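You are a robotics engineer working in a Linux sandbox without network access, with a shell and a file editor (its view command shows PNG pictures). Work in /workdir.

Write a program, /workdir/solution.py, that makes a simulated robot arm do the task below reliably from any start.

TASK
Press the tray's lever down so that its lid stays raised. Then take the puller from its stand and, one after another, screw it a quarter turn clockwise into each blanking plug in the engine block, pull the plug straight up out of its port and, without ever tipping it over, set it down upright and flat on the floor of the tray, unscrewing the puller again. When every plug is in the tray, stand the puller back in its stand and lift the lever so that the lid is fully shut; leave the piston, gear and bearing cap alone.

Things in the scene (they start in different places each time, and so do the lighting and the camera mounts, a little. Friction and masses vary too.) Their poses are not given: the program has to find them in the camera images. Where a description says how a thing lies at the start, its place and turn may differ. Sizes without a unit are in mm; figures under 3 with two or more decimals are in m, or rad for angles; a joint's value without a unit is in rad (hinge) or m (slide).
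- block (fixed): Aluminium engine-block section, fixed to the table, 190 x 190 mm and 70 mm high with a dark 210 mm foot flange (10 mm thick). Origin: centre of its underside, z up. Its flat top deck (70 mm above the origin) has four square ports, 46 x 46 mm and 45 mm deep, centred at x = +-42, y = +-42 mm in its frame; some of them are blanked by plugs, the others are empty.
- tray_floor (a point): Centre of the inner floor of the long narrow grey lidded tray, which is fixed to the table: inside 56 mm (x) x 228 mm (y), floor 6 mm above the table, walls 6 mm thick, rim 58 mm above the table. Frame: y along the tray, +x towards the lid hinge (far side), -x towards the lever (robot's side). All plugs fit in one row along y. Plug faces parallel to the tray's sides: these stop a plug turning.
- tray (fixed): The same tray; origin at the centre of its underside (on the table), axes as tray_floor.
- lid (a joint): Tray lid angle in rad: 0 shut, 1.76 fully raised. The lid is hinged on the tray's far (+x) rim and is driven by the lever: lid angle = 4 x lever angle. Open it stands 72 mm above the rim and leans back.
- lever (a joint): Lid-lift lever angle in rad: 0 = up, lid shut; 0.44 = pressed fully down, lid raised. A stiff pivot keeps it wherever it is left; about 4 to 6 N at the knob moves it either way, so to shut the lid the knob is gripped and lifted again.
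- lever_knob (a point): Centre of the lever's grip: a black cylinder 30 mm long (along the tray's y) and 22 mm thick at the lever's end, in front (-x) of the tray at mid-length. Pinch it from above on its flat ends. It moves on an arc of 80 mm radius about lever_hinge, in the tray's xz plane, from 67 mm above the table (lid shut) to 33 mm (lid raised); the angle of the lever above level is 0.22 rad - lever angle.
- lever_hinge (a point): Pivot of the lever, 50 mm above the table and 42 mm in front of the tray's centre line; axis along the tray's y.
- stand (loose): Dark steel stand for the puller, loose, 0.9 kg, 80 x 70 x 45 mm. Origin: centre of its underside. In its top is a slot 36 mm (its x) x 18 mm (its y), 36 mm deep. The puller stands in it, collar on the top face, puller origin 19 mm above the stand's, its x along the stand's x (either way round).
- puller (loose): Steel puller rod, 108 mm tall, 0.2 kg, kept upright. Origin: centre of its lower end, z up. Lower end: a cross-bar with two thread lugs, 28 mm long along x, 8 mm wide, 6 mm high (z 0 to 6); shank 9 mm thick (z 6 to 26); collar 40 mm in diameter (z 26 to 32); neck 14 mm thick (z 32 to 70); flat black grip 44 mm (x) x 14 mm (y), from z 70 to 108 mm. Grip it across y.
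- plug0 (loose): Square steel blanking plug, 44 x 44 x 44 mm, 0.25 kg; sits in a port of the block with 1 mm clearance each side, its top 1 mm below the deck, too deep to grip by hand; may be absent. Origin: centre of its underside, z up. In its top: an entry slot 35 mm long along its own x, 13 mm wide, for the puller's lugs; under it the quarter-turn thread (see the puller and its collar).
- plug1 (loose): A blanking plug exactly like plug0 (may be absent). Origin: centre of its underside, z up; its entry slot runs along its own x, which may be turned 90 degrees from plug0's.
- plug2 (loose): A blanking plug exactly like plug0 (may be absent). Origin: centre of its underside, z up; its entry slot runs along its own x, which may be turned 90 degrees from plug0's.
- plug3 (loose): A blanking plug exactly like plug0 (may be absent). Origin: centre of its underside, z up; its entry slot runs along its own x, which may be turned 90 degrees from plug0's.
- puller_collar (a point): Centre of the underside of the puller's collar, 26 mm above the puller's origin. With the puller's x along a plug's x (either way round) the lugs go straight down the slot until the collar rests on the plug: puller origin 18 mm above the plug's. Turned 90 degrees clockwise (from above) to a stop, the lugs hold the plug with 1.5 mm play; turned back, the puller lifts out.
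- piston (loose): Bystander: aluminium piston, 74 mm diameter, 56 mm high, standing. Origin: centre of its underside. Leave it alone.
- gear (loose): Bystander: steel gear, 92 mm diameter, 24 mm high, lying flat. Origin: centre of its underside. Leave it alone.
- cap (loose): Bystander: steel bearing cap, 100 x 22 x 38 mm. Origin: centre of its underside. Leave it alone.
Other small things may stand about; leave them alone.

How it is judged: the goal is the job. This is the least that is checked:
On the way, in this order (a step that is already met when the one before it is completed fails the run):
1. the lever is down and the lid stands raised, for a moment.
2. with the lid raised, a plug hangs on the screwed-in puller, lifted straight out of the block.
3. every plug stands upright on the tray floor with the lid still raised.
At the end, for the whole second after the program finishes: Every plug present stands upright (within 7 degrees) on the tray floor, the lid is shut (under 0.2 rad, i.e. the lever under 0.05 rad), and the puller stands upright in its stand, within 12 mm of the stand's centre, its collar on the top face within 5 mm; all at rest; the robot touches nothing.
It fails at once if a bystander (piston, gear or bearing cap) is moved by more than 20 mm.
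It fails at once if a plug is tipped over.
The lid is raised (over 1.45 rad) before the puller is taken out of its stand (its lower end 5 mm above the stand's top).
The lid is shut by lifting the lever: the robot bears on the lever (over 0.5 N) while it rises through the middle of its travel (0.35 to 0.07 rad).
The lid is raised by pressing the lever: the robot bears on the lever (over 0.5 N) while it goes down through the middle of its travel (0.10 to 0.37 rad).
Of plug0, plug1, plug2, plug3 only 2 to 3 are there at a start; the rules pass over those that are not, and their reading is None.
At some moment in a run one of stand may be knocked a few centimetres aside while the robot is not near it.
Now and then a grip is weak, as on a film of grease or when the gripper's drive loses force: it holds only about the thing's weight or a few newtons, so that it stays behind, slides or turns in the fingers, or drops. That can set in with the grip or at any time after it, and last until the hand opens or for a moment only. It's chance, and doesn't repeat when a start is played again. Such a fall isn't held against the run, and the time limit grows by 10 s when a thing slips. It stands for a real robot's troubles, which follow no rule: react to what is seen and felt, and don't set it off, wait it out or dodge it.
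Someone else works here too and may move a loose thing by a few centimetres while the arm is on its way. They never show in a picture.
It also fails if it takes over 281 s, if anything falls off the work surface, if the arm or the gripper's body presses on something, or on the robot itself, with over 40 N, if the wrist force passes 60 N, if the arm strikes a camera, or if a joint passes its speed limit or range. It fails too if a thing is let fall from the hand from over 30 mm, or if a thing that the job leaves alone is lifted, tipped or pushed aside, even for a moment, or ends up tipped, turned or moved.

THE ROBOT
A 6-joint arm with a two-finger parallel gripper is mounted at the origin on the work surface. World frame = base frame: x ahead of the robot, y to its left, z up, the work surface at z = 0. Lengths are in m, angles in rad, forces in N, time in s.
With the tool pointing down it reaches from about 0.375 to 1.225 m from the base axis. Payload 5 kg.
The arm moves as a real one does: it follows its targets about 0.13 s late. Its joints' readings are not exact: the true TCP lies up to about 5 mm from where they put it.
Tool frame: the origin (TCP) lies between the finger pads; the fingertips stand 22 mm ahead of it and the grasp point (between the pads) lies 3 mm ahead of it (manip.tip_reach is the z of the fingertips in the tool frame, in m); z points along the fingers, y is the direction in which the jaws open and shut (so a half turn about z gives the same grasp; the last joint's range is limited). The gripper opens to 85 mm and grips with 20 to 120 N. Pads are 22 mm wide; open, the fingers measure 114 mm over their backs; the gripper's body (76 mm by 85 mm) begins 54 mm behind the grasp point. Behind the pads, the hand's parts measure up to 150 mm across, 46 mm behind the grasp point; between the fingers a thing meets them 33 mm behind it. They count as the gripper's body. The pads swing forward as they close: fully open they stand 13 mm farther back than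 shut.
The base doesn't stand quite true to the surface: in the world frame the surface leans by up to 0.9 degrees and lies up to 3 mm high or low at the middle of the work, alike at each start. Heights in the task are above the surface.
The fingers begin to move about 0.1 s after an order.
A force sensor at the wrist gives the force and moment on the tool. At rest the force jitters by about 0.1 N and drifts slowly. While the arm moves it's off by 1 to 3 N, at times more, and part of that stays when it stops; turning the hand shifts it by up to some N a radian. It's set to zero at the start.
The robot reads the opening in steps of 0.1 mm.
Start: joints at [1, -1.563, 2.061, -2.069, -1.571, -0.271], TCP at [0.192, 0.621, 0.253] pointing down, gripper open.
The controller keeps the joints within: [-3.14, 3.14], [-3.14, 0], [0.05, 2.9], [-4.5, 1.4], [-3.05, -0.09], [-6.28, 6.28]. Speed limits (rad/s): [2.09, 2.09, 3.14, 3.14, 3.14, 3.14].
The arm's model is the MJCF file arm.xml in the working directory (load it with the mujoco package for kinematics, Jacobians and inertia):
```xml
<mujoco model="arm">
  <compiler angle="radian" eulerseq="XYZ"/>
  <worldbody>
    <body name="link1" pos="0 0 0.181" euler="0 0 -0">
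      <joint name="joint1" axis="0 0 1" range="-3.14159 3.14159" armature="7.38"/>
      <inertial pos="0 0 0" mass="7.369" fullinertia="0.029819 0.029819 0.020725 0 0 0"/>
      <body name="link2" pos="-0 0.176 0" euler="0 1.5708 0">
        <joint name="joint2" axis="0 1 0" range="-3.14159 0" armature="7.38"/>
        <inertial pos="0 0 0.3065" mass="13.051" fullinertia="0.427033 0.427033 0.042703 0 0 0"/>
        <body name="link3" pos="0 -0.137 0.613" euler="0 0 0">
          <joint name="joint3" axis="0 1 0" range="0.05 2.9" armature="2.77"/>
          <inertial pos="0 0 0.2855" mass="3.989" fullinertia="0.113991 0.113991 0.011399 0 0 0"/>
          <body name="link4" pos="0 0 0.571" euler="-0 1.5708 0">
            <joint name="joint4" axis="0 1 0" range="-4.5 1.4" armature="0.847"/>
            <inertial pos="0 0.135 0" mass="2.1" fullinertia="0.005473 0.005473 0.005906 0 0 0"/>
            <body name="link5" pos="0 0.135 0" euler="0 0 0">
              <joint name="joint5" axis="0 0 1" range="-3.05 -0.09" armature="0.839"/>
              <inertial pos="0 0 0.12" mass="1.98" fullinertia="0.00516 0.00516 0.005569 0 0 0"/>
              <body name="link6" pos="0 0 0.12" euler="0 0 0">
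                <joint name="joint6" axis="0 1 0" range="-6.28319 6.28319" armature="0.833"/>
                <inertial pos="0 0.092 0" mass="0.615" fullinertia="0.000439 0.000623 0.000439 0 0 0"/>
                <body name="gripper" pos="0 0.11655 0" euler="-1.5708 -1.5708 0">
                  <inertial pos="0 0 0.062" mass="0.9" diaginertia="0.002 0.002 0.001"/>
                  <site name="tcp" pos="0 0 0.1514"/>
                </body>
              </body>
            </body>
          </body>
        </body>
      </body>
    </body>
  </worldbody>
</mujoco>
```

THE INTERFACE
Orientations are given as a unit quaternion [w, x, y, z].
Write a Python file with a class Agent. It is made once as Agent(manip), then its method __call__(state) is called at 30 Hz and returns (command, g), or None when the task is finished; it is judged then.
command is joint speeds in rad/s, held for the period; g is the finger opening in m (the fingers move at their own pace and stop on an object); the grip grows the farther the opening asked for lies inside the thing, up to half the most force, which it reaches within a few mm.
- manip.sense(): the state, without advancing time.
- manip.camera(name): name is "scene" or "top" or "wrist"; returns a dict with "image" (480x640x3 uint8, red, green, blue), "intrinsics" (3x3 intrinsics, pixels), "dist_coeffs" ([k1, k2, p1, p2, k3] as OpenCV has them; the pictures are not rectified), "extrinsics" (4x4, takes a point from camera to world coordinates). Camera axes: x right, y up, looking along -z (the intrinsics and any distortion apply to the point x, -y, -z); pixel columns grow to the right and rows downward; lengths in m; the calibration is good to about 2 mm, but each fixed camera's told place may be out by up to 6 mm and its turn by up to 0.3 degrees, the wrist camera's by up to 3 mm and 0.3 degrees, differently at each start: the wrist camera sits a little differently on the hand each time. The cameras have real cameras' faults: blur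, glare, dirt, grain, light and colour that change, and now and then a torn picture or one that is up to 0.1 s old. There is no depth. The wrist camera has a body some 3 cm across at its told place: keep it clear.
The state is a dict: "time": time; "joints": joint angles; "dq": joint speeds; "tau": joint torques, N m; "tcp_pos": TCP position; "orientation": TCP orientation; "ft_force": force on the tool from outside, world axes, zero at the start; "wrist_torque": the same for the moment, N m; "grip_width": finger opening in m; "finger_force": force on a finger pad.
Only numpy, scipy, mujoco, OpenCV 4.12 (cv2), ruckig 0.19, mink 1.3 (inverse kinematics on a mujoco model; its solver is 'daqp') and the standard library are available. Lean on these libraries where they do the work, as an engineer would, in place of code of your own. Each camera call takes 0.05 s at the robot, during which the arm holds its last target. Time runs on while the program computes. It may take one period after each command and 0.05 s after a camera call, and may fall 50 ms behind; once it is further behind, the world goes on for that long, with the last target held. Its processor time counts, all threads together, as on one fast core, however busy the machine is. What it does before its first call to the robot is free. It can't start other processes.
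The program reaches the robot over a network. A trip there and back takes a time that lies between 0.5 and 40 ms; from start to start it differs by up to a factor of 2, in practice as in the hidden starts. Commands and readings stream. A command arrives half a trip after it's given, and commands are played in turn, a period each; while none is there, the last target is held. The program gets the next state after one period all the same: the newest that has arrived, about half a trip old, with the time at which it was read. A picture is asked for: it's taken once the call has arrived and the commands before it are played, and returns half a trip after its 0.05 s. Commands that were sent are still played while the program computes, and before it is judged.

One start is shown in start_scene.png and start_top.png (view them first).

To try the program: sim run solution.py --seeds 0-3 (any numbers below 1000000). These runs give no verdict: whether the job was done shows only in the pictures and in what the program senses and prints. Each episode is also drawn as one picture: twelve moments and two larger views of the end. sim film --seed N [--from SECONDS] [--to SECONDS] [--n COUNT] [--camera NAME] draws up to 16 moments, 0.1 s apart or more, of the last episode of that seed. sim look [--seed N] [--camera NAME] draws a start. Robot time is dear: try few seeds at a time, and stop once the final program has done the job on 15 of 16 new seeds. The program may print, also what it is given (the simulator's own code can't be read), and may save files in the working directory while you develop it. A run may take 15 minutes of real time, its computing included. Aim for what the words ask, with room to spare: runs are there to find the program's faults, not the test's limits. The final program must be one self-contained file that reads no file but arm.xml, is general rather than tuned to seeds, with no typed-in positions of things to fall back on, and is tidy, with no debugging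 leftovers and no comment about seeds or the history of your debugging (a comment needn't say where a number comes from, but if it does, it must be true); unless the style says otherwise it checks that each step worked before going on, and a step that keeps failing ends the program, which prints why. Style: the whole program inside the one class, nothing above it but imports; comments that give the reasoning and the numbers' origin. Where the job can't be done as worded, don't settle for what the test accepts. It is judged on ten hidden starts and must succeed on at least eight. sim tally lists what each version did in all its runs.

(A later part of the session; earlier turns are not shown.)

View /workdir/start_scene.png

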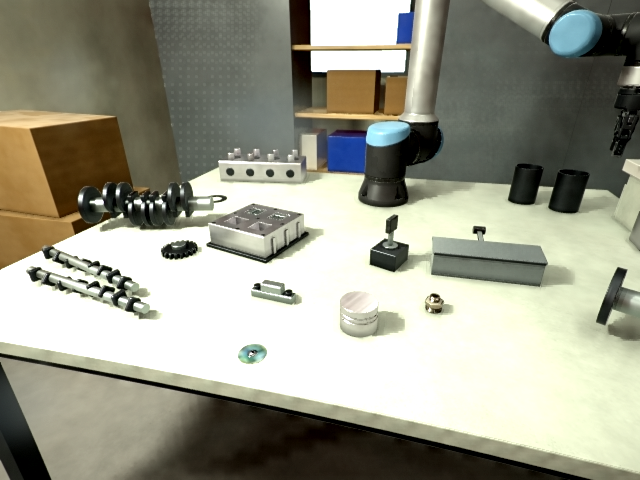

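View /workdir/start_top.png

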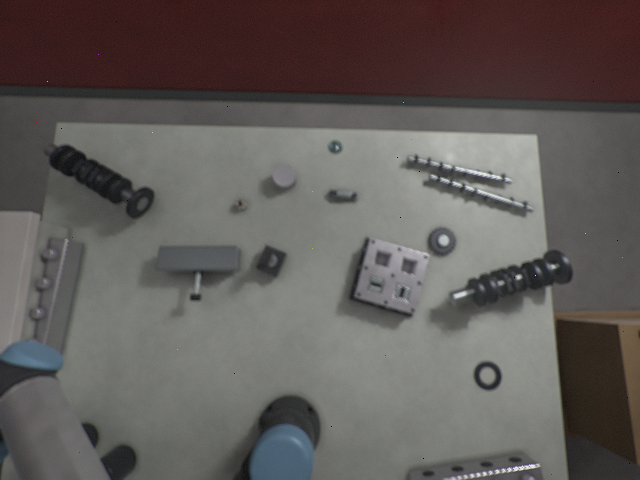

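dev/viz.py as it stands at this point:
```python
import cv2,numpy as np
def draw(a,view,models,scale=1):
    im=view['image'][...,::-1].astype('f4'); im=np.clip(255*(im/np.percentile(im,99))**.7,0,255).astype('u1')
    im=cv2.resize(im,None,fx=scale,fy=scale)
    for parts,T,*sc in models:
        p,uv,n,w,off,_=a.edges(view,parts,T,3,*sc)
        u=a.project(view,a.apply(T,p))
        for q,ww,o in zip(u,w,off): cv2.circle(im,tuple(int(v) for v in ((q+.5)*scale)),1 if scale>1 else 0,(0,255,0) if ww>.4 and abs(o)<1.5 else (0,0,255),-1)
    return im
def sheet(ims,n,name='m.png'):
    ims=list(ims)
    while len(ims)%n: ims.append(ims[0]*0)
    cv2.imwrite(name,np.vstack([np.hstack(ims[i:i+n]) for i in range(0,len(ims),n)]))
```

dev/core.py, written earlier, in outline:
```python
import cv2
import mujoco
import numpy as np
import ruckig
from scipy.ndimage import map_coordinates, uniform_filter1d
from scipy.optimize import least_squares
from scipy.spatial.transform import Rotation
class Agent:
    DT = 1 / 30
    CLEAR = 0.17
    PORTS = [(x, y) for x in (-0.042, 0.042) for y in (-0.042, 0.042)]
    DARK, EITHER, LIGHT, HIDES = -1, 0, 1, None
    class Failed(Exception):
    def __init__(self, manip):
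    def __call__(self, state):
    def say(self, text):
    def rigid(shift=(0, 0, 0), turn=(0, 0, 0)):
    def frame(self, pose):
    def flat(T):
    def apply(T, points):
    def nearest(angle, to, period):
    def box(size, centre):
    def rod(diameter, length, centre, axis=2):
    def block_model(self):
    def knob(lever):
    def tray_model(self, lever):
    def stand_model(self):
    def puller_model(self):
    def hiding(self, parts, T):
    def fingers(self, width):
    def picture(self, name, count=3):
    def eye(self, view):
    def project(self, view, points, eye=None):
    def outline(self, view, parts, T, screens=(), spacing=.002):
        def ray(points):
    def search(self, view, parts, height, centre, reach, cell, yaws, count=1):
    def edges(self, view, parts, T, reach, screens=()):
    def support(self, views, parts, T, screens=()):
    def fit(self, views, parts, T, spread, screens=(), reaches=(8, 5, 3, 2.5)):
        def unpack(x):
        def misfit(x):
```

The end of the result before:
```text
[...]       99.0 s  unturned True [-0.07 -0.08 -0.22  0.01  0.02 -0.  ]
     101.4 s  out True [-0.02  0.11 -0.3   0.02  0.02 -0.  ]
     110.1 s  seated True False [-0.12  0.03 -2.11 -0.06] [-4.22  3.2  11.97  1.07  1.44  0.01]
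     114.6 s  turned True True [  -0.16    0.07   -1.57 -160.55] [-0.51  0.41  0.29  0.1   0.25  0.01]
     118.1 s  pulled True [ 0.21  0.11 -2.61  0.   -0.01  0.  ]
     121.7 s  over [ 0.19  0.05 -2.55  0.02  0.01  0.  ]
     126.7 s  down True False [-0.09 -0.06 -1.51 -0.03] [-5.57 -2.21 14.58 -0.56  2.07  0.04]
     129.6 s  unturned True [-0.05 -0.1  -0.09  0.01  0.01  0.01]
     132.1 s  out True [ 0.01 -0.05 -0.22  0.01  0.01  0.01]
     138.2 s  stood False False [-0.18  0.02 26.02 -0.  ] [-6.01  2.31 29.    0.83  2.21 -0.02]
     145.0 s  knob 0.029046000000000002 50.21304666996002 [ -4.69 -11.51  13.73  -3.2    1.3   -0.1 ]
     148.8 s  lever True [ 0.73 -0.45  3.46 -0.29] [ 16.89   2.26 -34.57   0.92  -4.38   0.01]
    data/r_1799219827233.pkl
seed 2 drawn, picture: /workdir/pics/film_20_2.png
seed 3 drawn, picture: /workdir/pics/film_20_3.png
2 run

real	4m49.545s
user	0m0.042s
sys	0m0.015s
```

```bash
cd /workdir; ls -la data/r_*; python - <<'E'
import pickle,glob,io,pickletools
for f in glob.glob('data/r_*'):
    try: pickle.load(open(f,'rb'))
    except Exception as e: print(e)
E
```

View /workdir/pics/film_20_2.png

```text
-rw-r--r-- 1 agent agent 67108864 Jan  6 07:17 data/r_1799219827233.pkl
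-rw-r--r-- 1 agent agent 67108864 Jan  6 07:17 data/r_1799219845602.pkl
pickle data was truncated
pickle data was truncated
```

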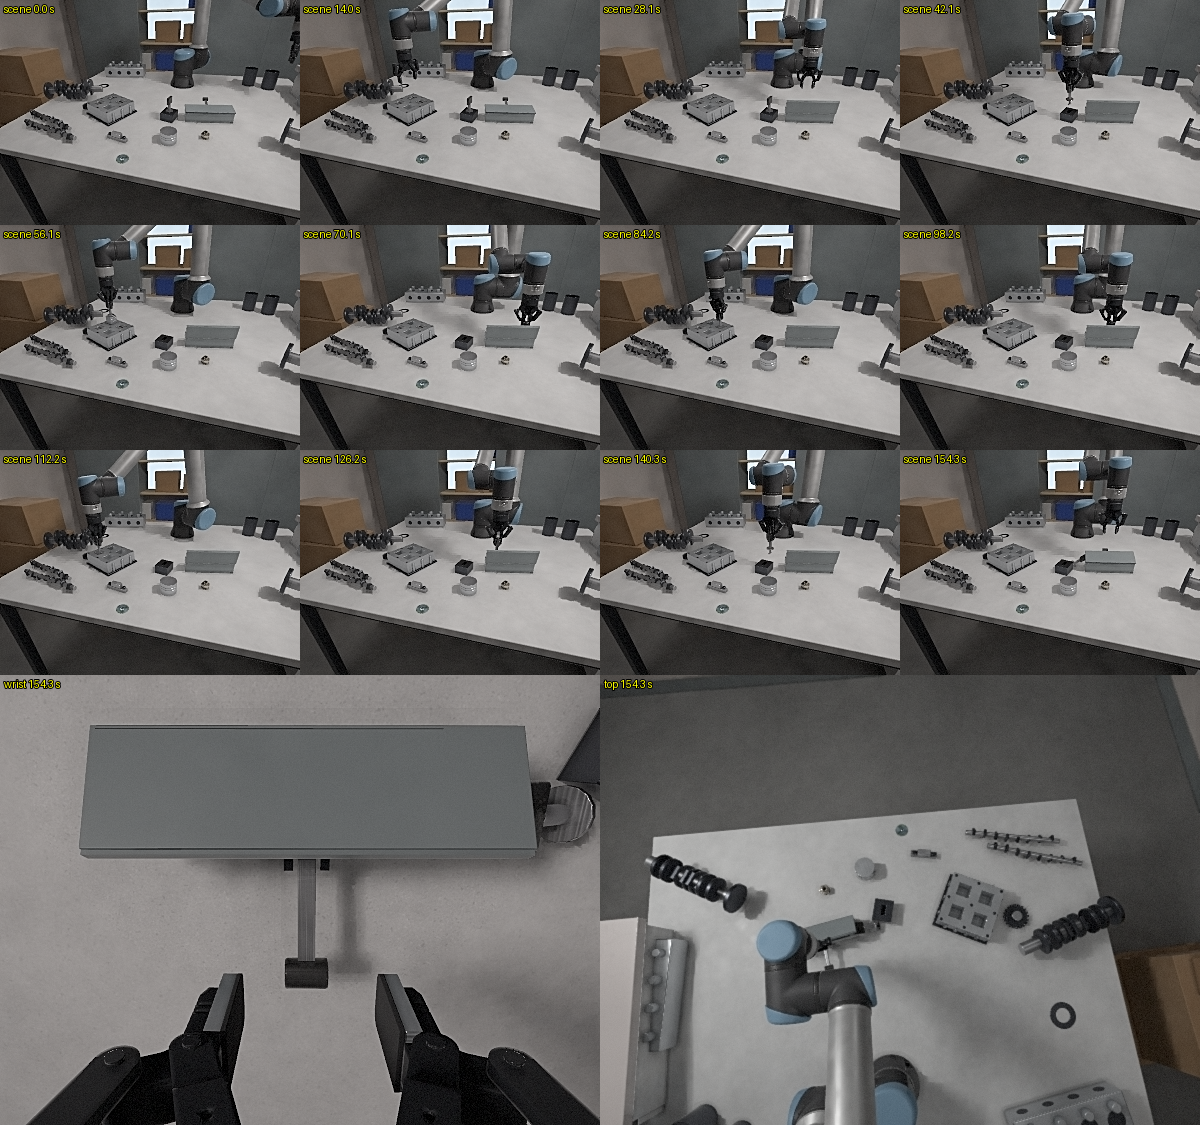

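```bash
cd /workdir; cat > dev/sal.py <<'E'
import pickle,glob,sys,os,numpy as np
sys.path.insert(0,'dev'); from viz import *
for k,f in enumerate(sorted(glob.glob('data/r_*'))):
    u=pickle._Unpickler(open(f,'rb'))
    try: u.load()
    except Exception as e: pass
    V=[v for v in u.memo.values() if isinstance(v,dict) and 'hand' in v and 'pose' in v]
    tr=[v for v in u.memo.values() if isinstance(v,list) and len(v)>1000][0]
    print(len(V),len(tr),[round(v['time']) for v in V])
    pickle.dump(dict(views=V,trace=np.array(tr)),open(f'data/s{k}.pkl','wb')); os.remove(f)
    sheet([v['image'][...,::-1] for v in V[8:9]+V[12:23]],3,f'm{k}.png')
E
python dev/sal.py; python -c "import matplotlib"
```

View /workdir/m0.png

```text
30 4275 [0, 6, 8, 10, 12, 13, 17, 18, 28, 29, 31, 34, 36, 38, 40, 43, 53, 55, 60, 66, 68, 70, 75, 85, 87, 91, 97, 99, 101, 106]
30 4297 [0, 8, 10, 12, 14, 15, 19, 20, 30, 31, 33, 35, 38, 40, 41, 44, 54, 57, 61, 68, 70, 72, 77, 87, 89, 93, 100, 102, 104, 109]
Traceback (most recent call last):
  File "<string>", line 1, in <module>
    import matplotlib
ModuleNotFoundError: No module named 'matplotlib'
```

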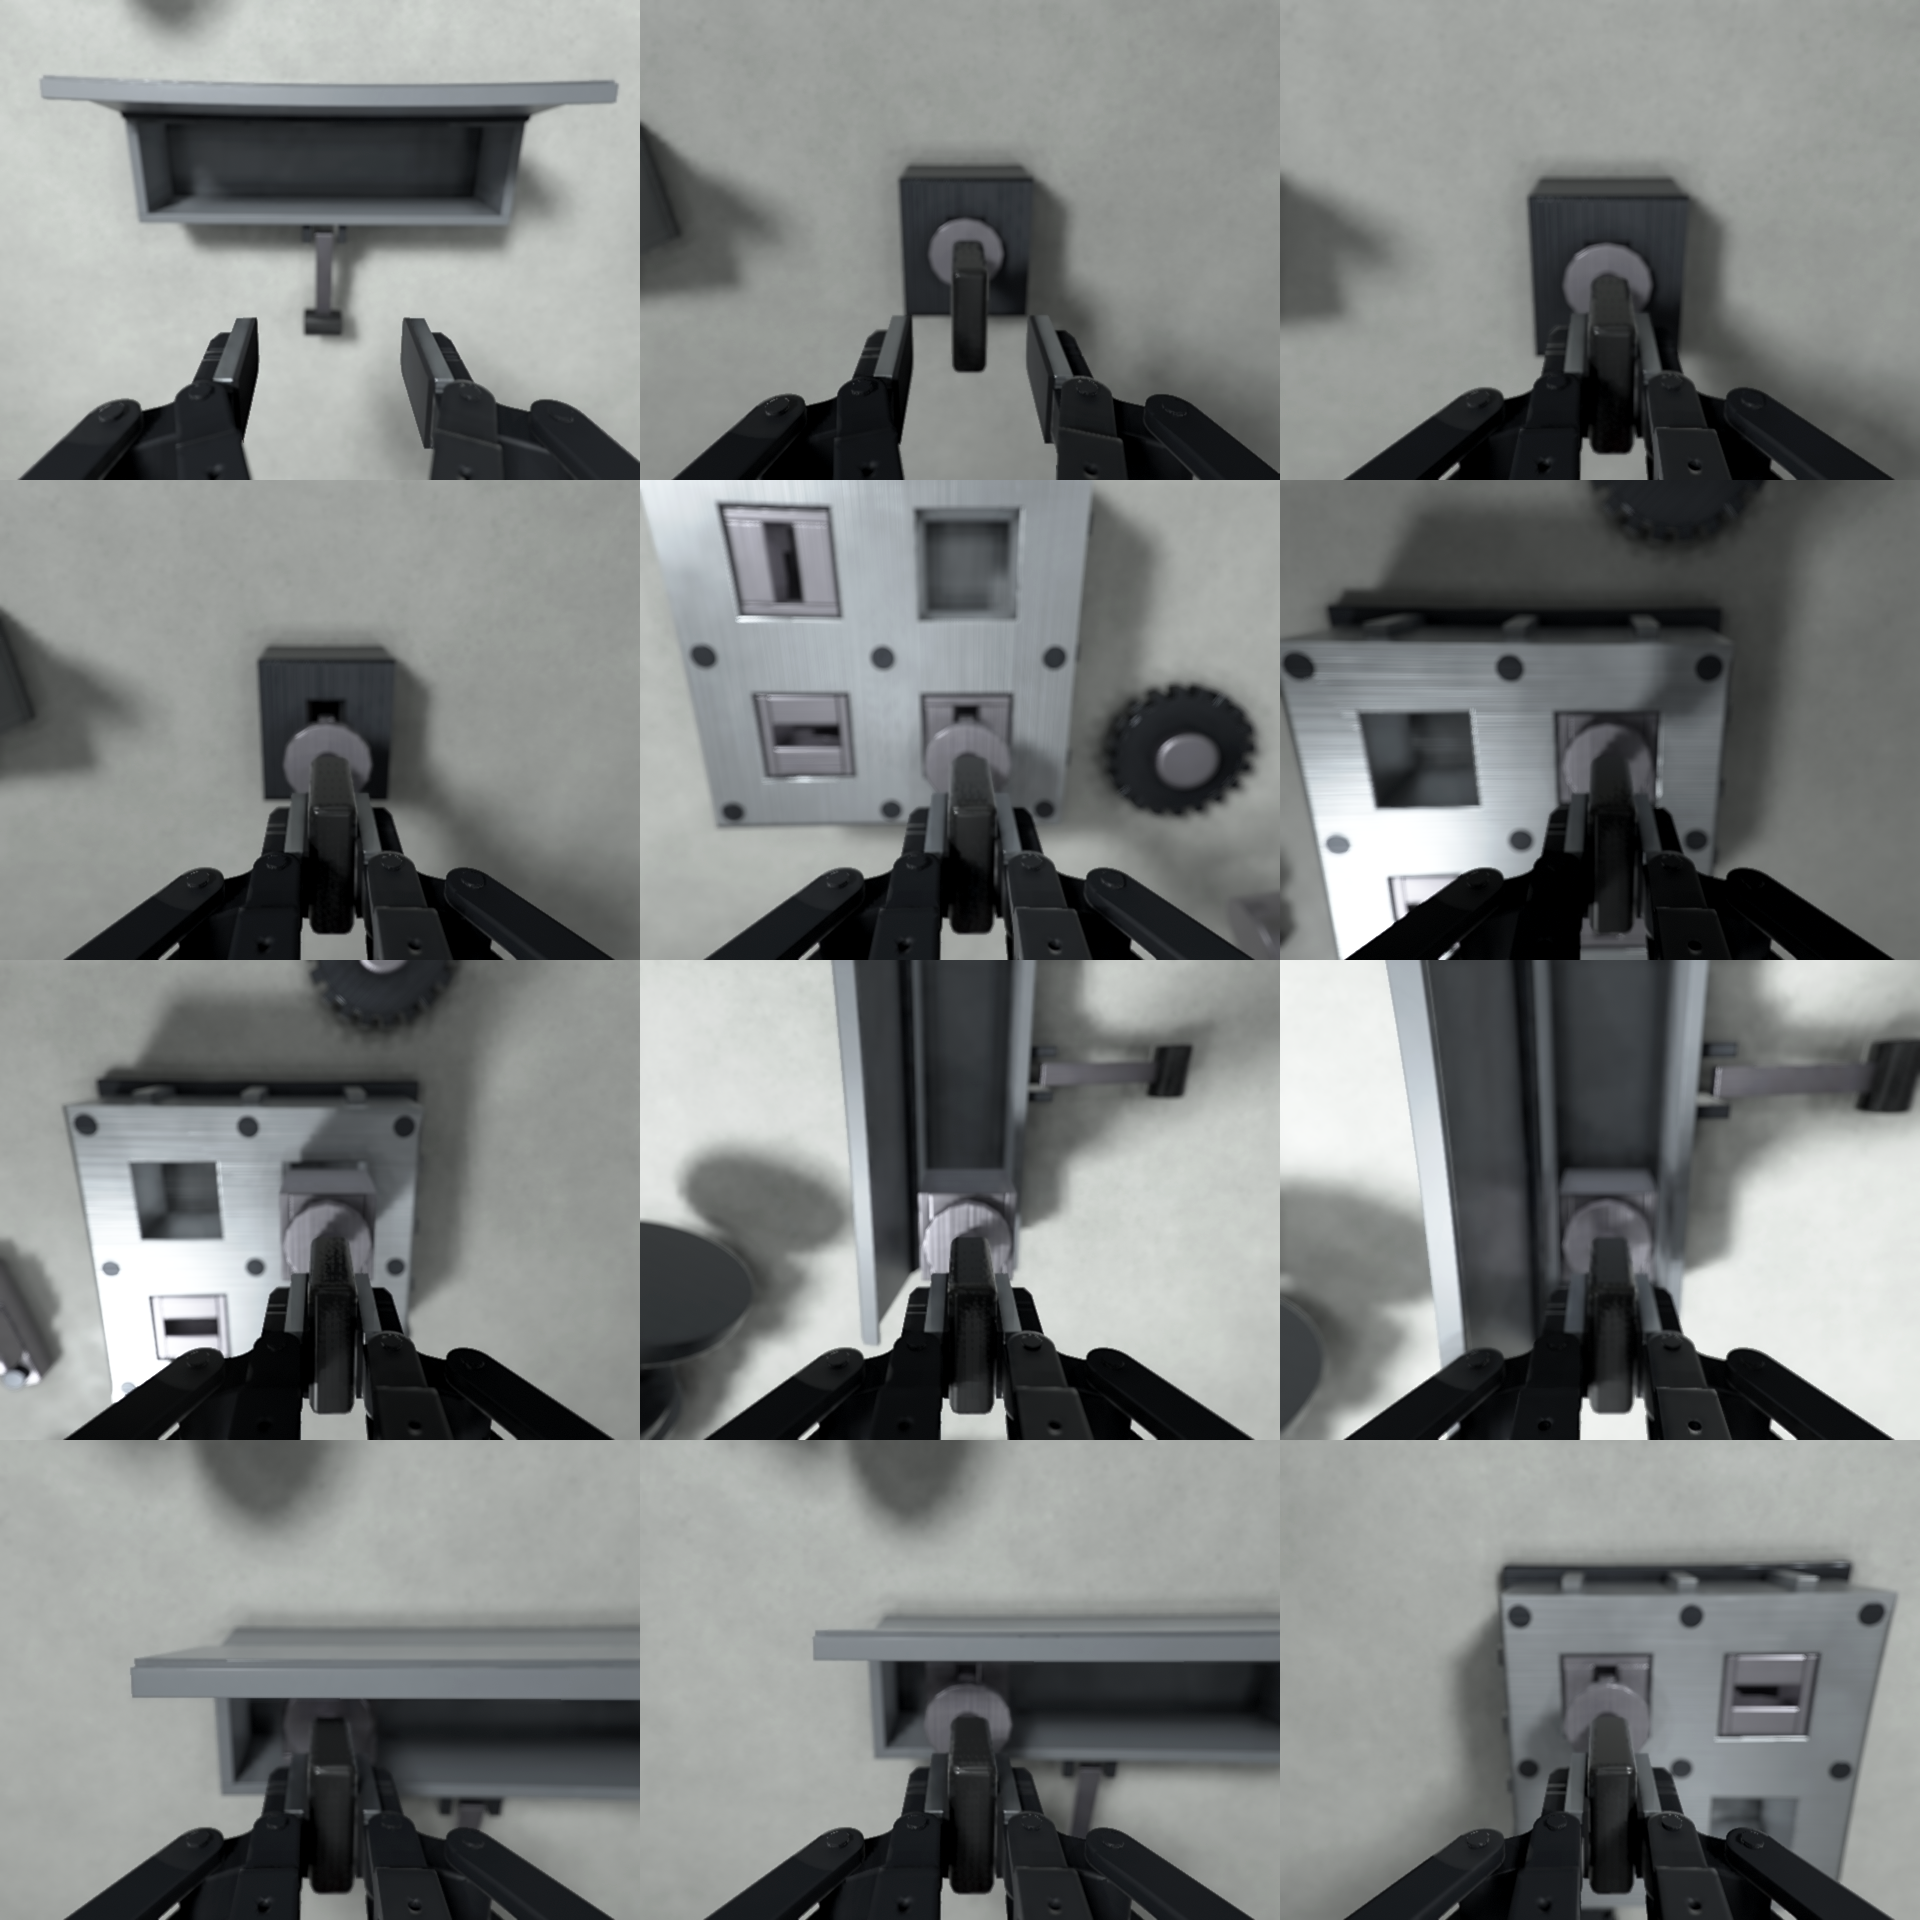

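```bash
cd /workdir; cat >> dev/viz.py <<'E'
def plot(tr,spans,name='m.png'):
    rows=[]
    for t0,t1 in spans:
        d=tr[(tr[:,0]>=t0)&(tr[:,0]<=t1)]; im=np.full((380,1800,3),255,'u1'); X=(d[:,0]-t0)/(t1-t0)*1800
        for t in range(int(t0),int(t1)+1):
            x=int((t-t0)/(t1-t0)*1800); cv2.line(im,(x,0),(x,380),(225,225,225)); cv2.putText(im,str(t),(x,375),0,.4,(0,0,0))
        for f in range(-20,21,5): cv2.line(im,(0,190-8*f),(1800,190-8*f),(225,225,225)); cv2.putText(im,str(f),(0,190-8*f),0,.4,(0,0,0))
        for y,c in ((d[:,8],(0,0,255)),(d[:,9],(0,160,0)),(d[:,10],(255,0,0)),(d[:,13]*20,(200,0,200)),((d[:,7]-.12)*200,(0,0,0)),(d[:,15]/4,(0,180,220))):
            cv2.polylines(im,[np.c_[X,190-8*y].astype('i4')],False,c,1,cv2.LINE_AA)
        rows.append(im)
    cv2.imwrite(name,np.vstack(rows))
E
python -c "
import sys,pickle; sys.path.insert(0,'dev'); from viz import *
tr=pickle.load(open('data/s0.pkl','rb'))['trace']; plot(tr,[(20,28),(36,56),(55,76),(143,151)])"
```

View /workdir/m.png

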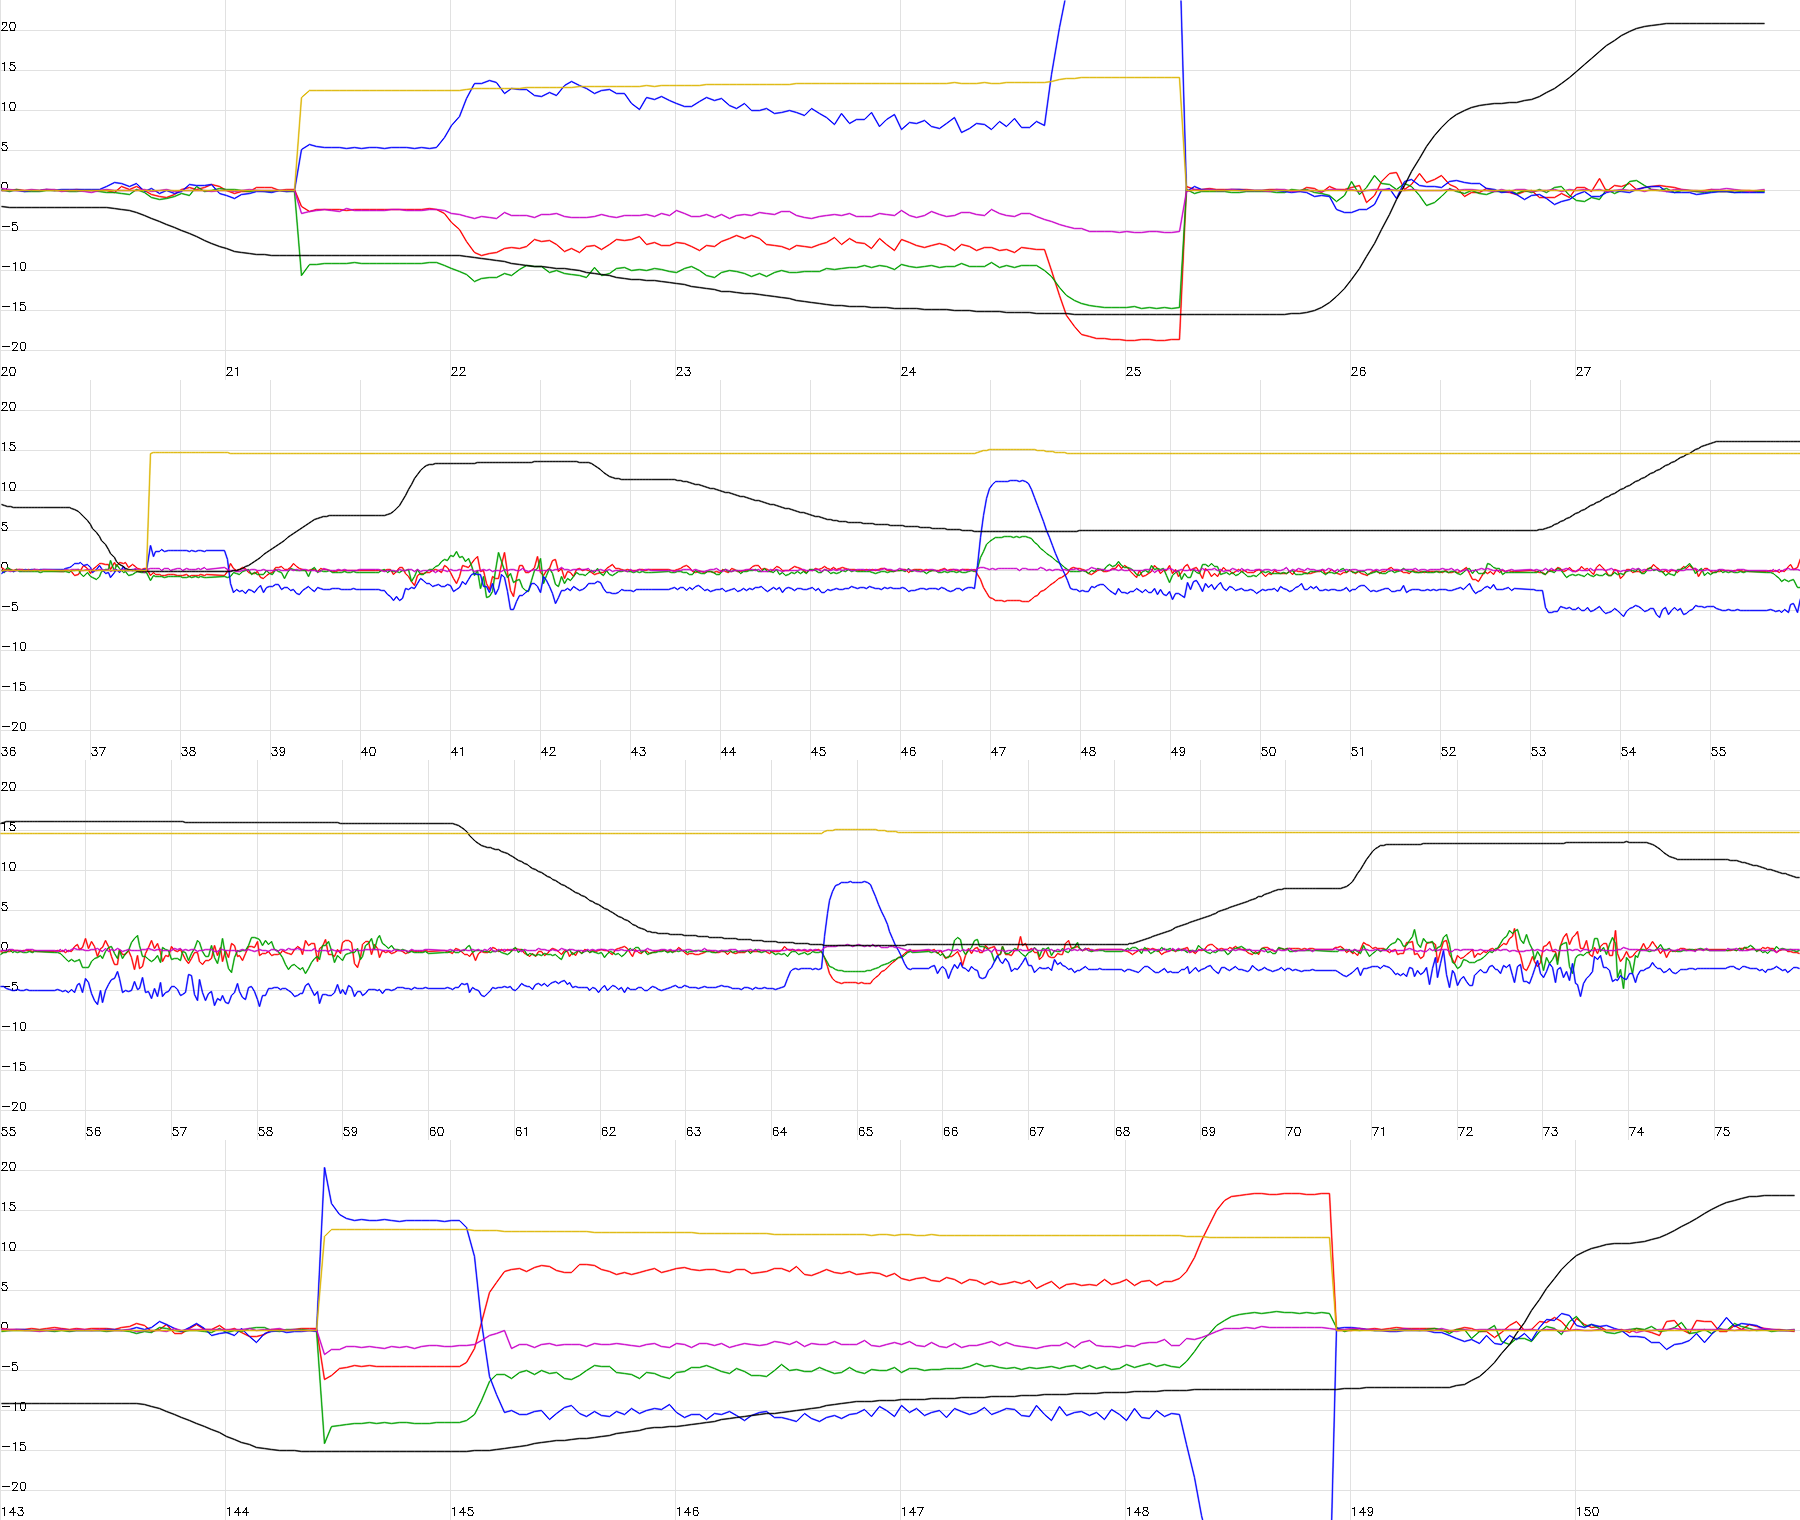

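```bash
cd /workdir; cat > dev/t4.py <<'E'
import sys,pickle,glob,time; sys.path.insert(0,'dev')
from core import *; from viz import *
np.set_printoptions(precision=2,suppress=True,linewidth=200)
class M: tip_reach=.022
Agent.run=lambda s:None
ims=[];ims2=[]
for f,b,t,s in (('s0',[.554,-.275,.005,.05],[.4955,.3717,0,.017],0),('s1',[.575,-.34,.004,-.47],[.5236,.2,0,.176],0)):
    V=pickle.load(open(f'data/{f}.pkl','rb'))['views']; a=Agent(M())
    b=np.array(b); b,_=a.search(V[2],a.block_model(),.074,b,(.02,.02),.002,b[3]+np.radians(np.arange(-6,7,1.5)))[0]
    T,sup=a.fit(V[1:6],a.block_model()[5:],a.frame(b),[.01,.01,.01,.01,.01,.05]+[.002]*6,reaches=(12,8,5,3,3)); print(sup,a.mount[:3,3])
    yaw=a.flat(T)[3]; a.table=T@a.rigid(turn=(0,0,-yaw))@a.rigid(-T[:3,3]*[1,1,0])
    def tm(lever):
        hinge=a.rigid((.035,0,.06),(0,4*lever,0))
        bar = a.apply(a.rigid((-.042, 0, .05), (0, .22 - lever, 0)), a.box((.08, .012, .008), (-.04, 0, 0)))
        parts=[(bar,0),(a.rod(.021,.029,a.knob(lever),axis=1),-1)]
        if lever>.2: return parts+[(a.box((.068,.24,0),(0,0,.058)),0),(a.box((.056,.228,0),(0,0,.058)),-1),(a.rod(.008,.26,(.035,0,.06),axis=1),None),(a.apply(hinge,a.box((.07,.25,.004),(-.035,0,0))),None),(a.apply(hinge,a.box((0,.248,.009),(-.073,0,-.0025))),0)]
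        return parts+[(a.apply(hinge,a.box((.075,.248,.004),(-.0355,0,0))),0),(a.rod(.012,.24,(.035,0,.06),axis=1),None)]
    for lever,vs in((.44,V[8:10]),(0,V[6:8])):
        T,sup=a.fit(vs,tm(lever)[:4],a.frame(t),[.01,.01,.003,0,0,.05],screens=a.hiding(tm(lever)[4:],a.frame(t))); print(lever,a.flat(T)*1e3,sup)
        if lever: T0=T
        ims+=[draw(a,v,[(tm(lever),T0)],1.5) for v in vs]
    pm=[(a.rod(.04,.006,(0,0,.029)),0),(a.box((.042,.013,.036),(0,0,.089)),-1)]
    for v in V[13:]:
        H=np.linalg.inv(a.table)@v['hand']; P=H@np.diag([1.,-1,-1,1])@a.rigid((0,0,-.097))@a.rigid((0,0,.09))
        pp=[(c-(0,0,.09),s) for c,s in pm]
        Q,sup=a.fit([v],pp,P,[.002,.001,.004,0,.03,0],reaches=(6,4,3)); D=np.linalg.inv(P)@Q
        print(round(v['time']),D[:3,3]*1e3,np.degrees(D[0,2]).round(1),'tip',(a.apply(D,(0,0,-.09))+(0,0,.09))*1e3,round(sup,2))
        ims2.append(draw(a,v,[(pp,Q)],1.5)[300:,370:610])
sheet(ims,2); sheet(ims2[::2],9,'m1.png')
E
python dev/t4.py
```

View /workdir/m.png

View /workdir/m1.png

```text
0.9801940941285332 [-0. -0. -0.]
0.44 [495.04 371.7   -1.42  18.38] 0.6481869640388086
0 [493.98 371.5   -1.05  18.77] 0.7148607799659721
38 [-0.67 -0.   -0.14] 0.9 tip [-2.14 -0.   -0.13] 0.9
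40 [-1.17 -0.02 -0.71] 0.7 tip [-2.2  -0.02 -0.7 ] 0.74
43 [-0.82  0.48 -0.65] 1.3 tip [-2.8   0.48 -0.63] 0.55
53 [-0.98 -0.12  0.76] 1.0 tip [-2.47 -0.12  0.77] 0.77
55 [-0.75 -0.21 -0.25] 1.7 tip [-3.36 -0.21 -0.21] 0.69
60 [-0.57  0.01 -0.27] 1.7 tip [-3.19  0.01 -0.23] 0.68
66 [-0.61  0.06 -0.1 ] 0.0 tip [-0.64  0.06 -0.1 ] 0.83
68 [-0.4  -0.45  0.11] -0.6 tip [ 0.48 -0.45  0.12] 0.48
70 [-0.67 -0.08 -0.38] 1.1 tip [-2.45 -0.08 -0.36] 0.84
75 [-1.37 -0.32 -1.  ] 0.5 tip [-2.09 -0.32 -1.  ] 0.59
85 [-1.17  0.02 -0.87] 1.5 tip [-3.53  0.02 -0.84] 0.47
87 [-1.3   0.01 -0.76] 1.2 tip [-3.13  0.01 -0.74] 0.75
91 [-1.02 -0.16 -2.3 ] 1.8 tip [-3.78 -0.16 -2.25] 0.85
97 [-1.09  0.11 -1.09] -0.6 tip [-0.11  0.11 -1.08] 0.35
99 [-1.07  0.13 -1.48] 0.0 tip [-1.09  0.13 -1.48] 0.54
101 [-1.6  -0.15 -2.78] 1.1 tip [-3.4  -0.15 -2.76] 0.71
106 [-1.15 -0.15 -0.69] 0.1 tip [-1.35 -0.15 -0.69] 0.55
0.9576905216692835 [-0.  0.  0.]
0.44 [523.36 199.98   0.13 176.02] 0.7027912921943551
0 [522.28 199.73   5.   176.17] 0.597182437257212
40 [-0.71  0.32  1.75] 0.7 tip [-1.89  0.32  1.76] 0.84
41 [ 0.55  0.02 -0.95] 2.1 tip [-2.74  0.02 -0.89] 0.56
44 [-1.78  0.39 -1.58] -0.2 tip [-1.46  0.39 -1.58] 0.53
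54 [-0.99  0.33  0.03] 2.1 tip [-4.28  0.33  0.09] 0.73
57 [-0.86  0.27  0.48] 2.1 tip [-4.17  0.27  0.54] 0.69
61 [-0.5   0.44  0.58] 0.1 tip [-0.72  0.44  0.58] 0.65
68 [-0.67  0.32  0.63] 1.9 tip [-3.71  0.32  0.68] 0.75
70 [-0.7   0.36  0.99] 0.1 tip [-0.94  0.36  0.99] 0.5
72 [-1.01  0.37 -0.08] 1.4 tip [-3.28  0.37 -0.05] 0.72
77 [-1.24  0.26 -0.01] 1.1 tip [-2.98  0.26  0.01] 0.56
87 [-1.05  0.09  0.59] 1.4 tip [-3.22  0.09  0.62] 0.43
89 [-1.06  0.47 -0.01] 0.8 tip [-2.28  0.47 -0.  ] 0.5
93 [-0.56  0.33  1.15] 1.5 tip [-2.86  0.33  1.18] 0.73
100 [-0.64  0.44  1.53] -0.1 tip [-0.56  0.44  1.53] 0.34
102 [-1.39  0.26 -0.63] 0.8 tip [-2.61  0.26 -0.63] 0.66
104 [-1.61  0.16 -1.55] 1.3 tip [-3.68  0.16 -1.53] 0.73
109 [-0.79  0.41  1.24] 1.1 tip [-2.59  0.41  1.26] 0.42
```

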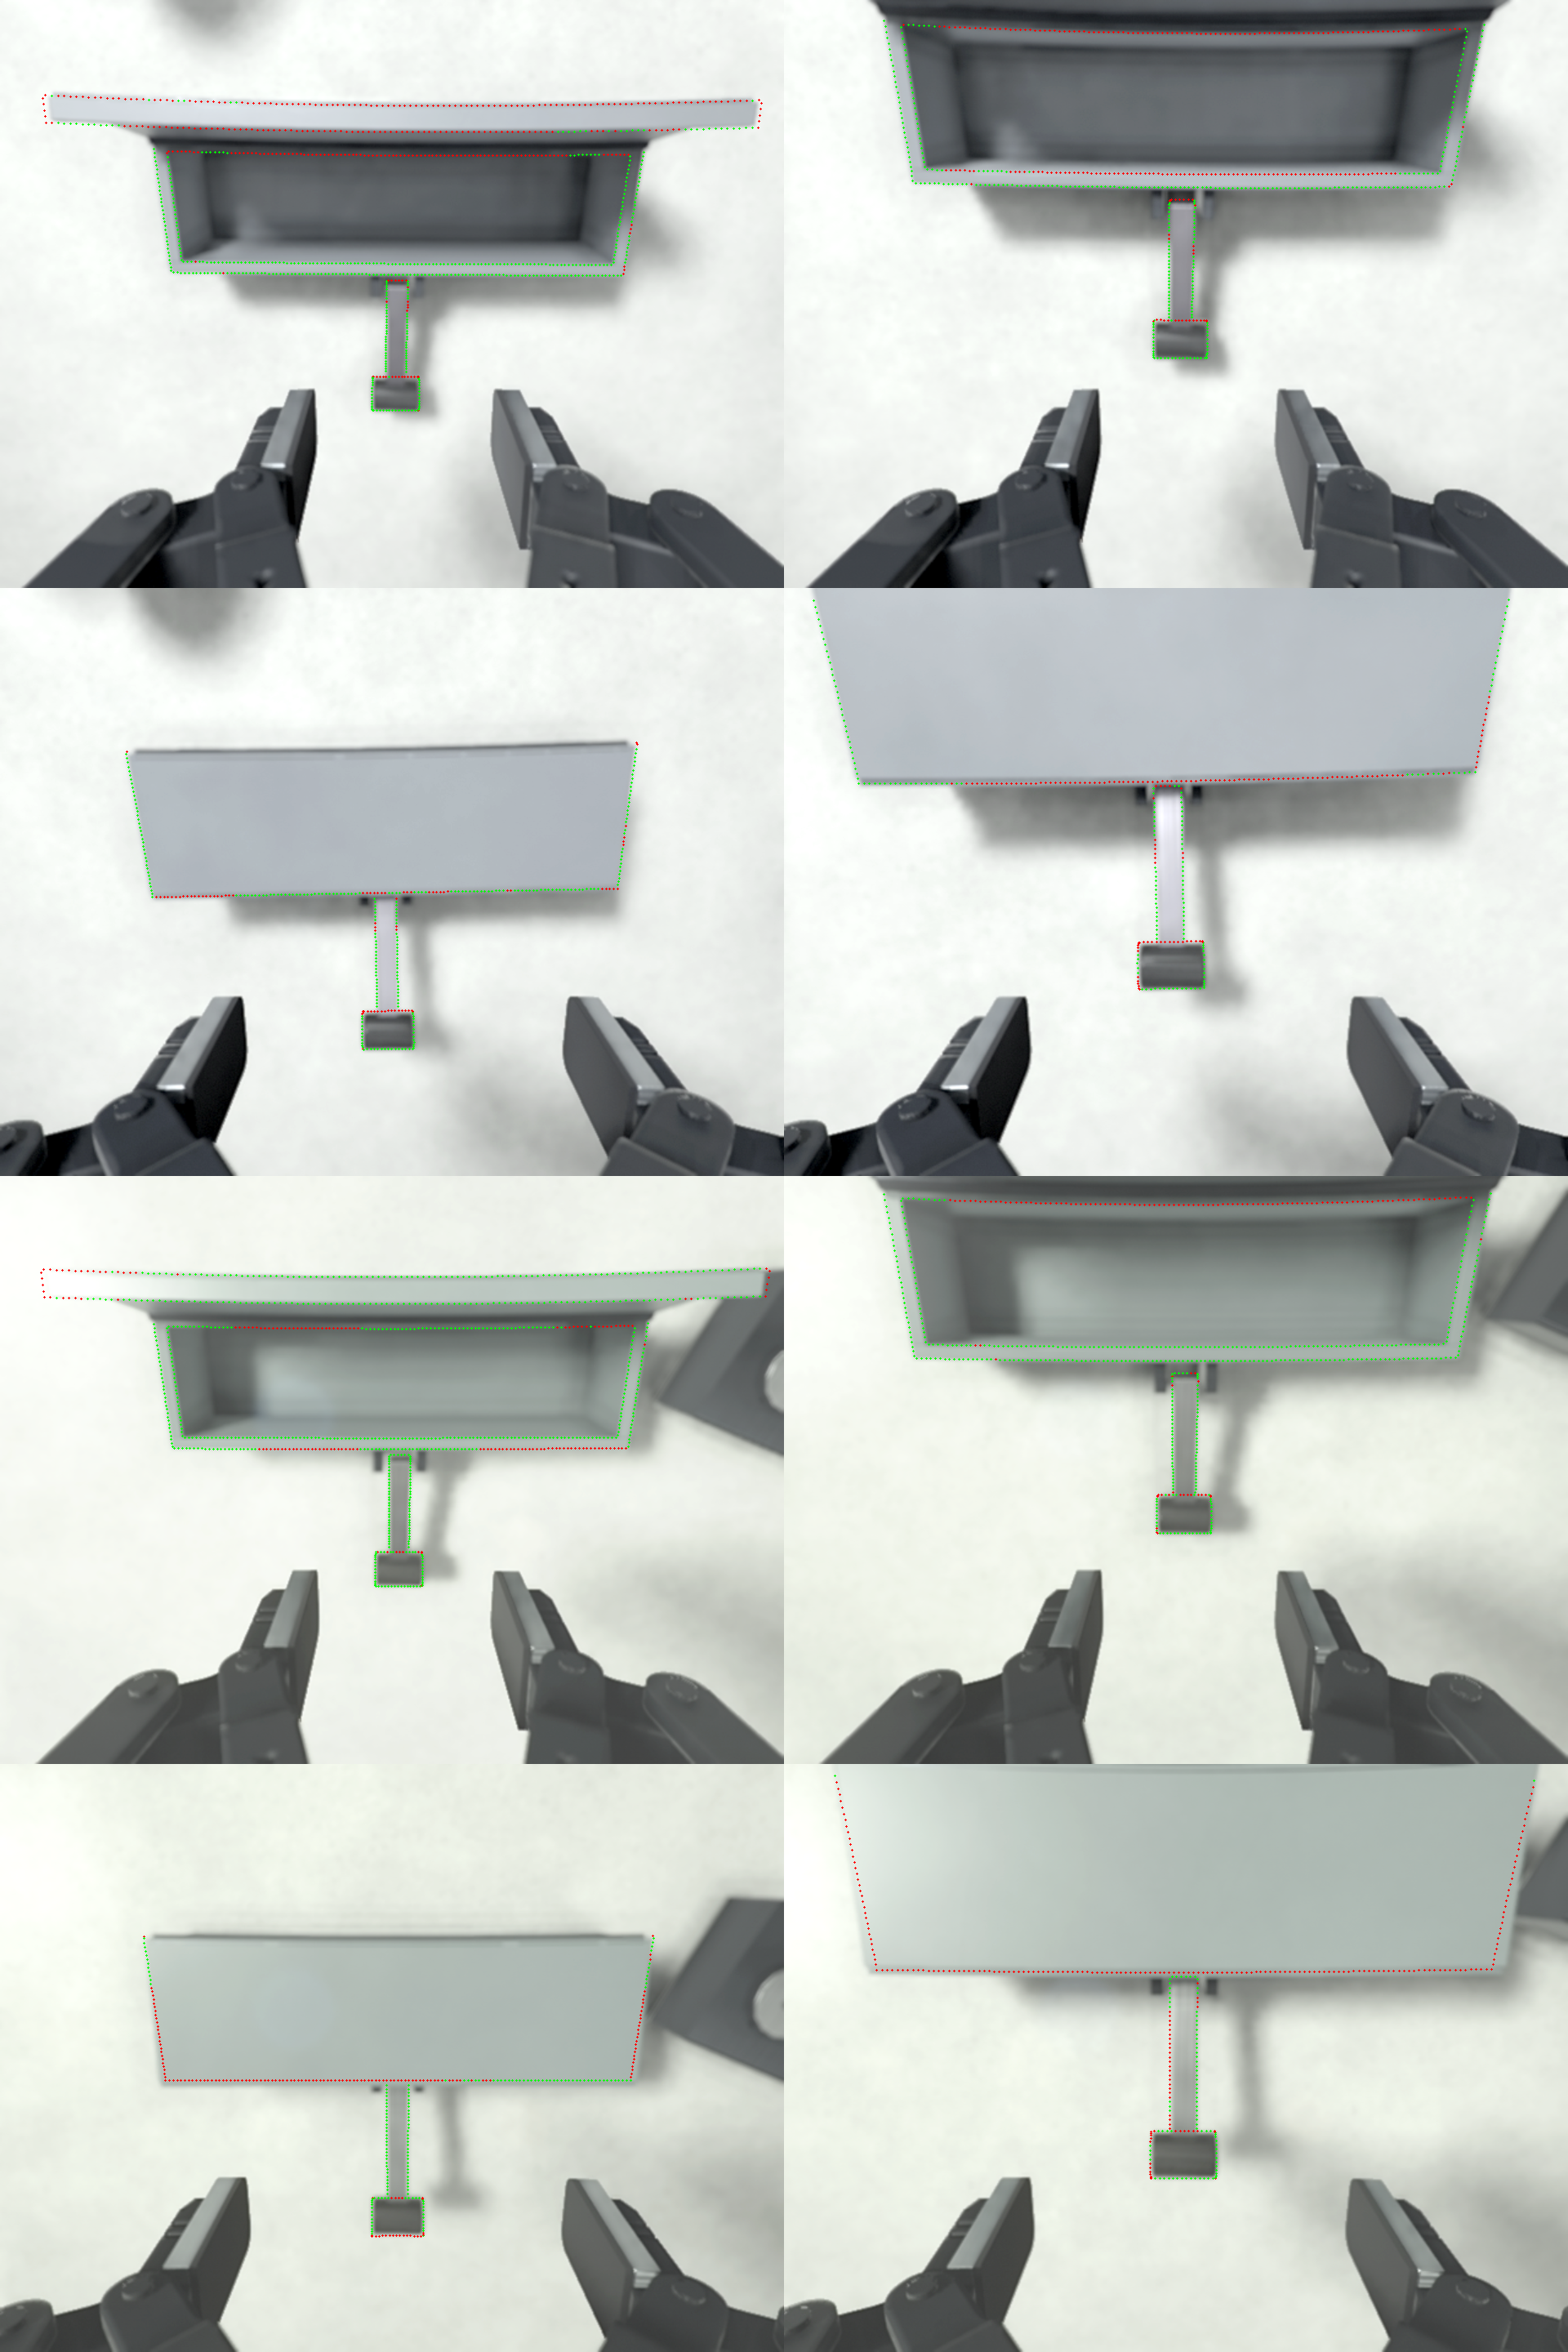

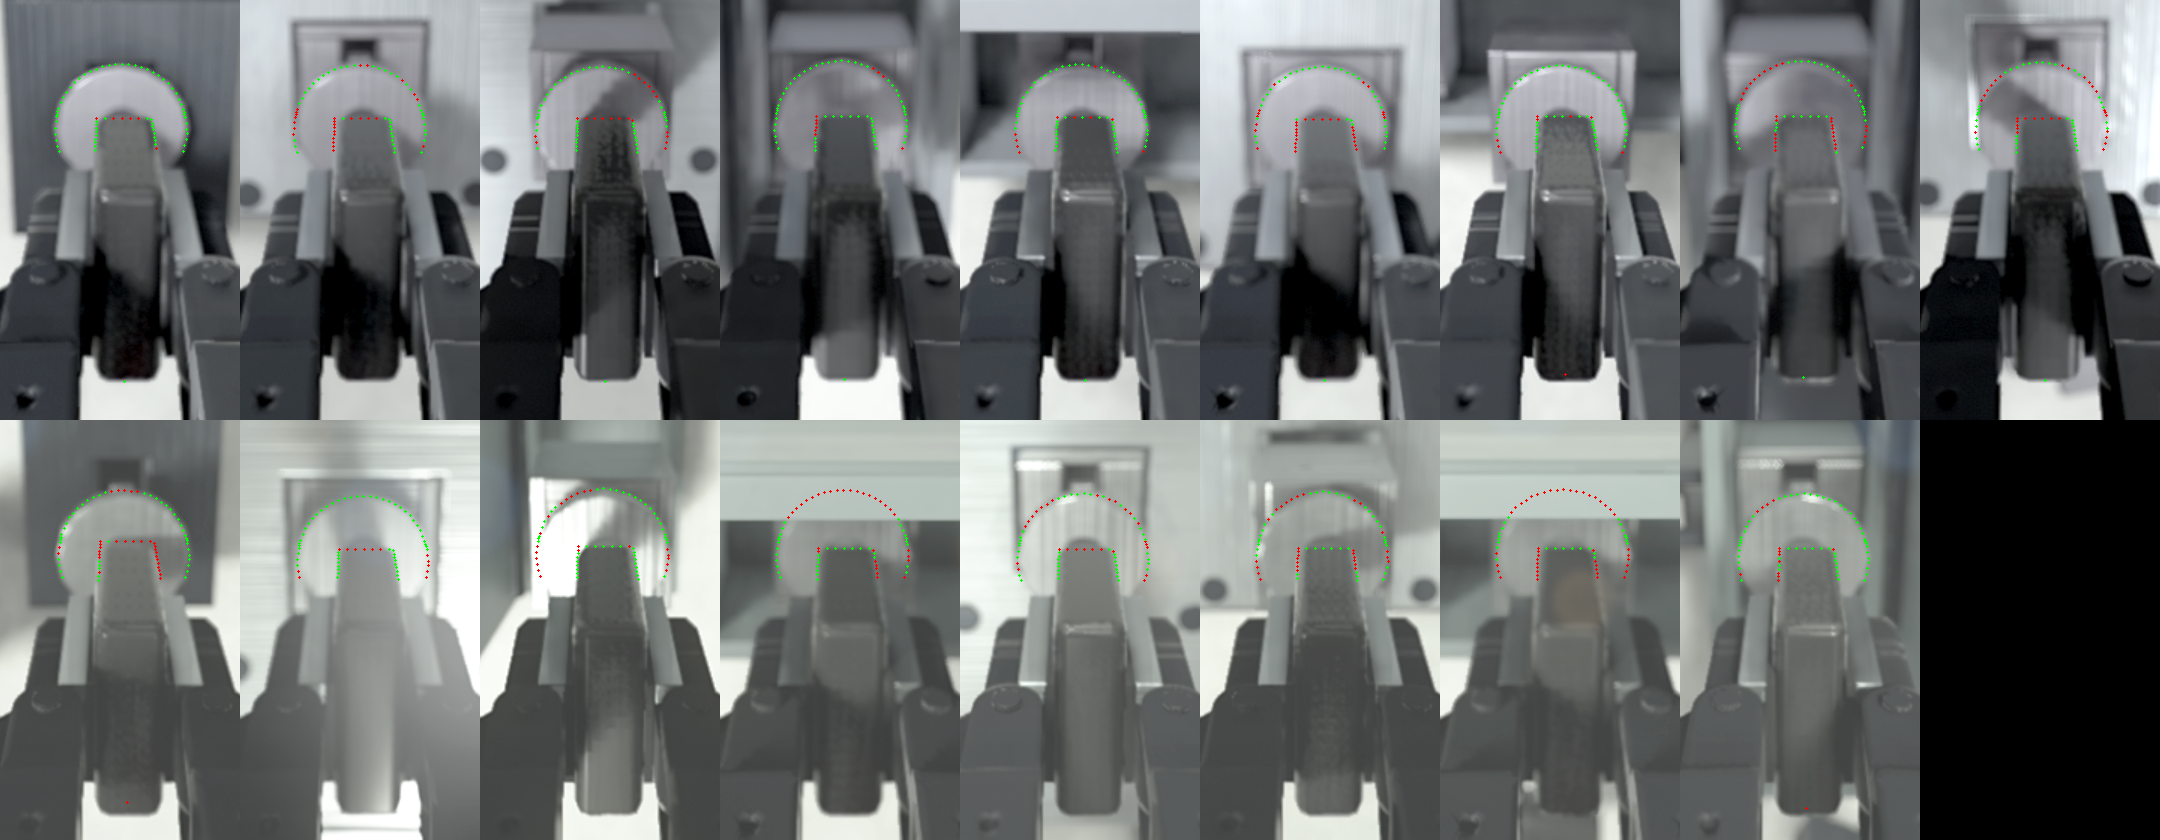

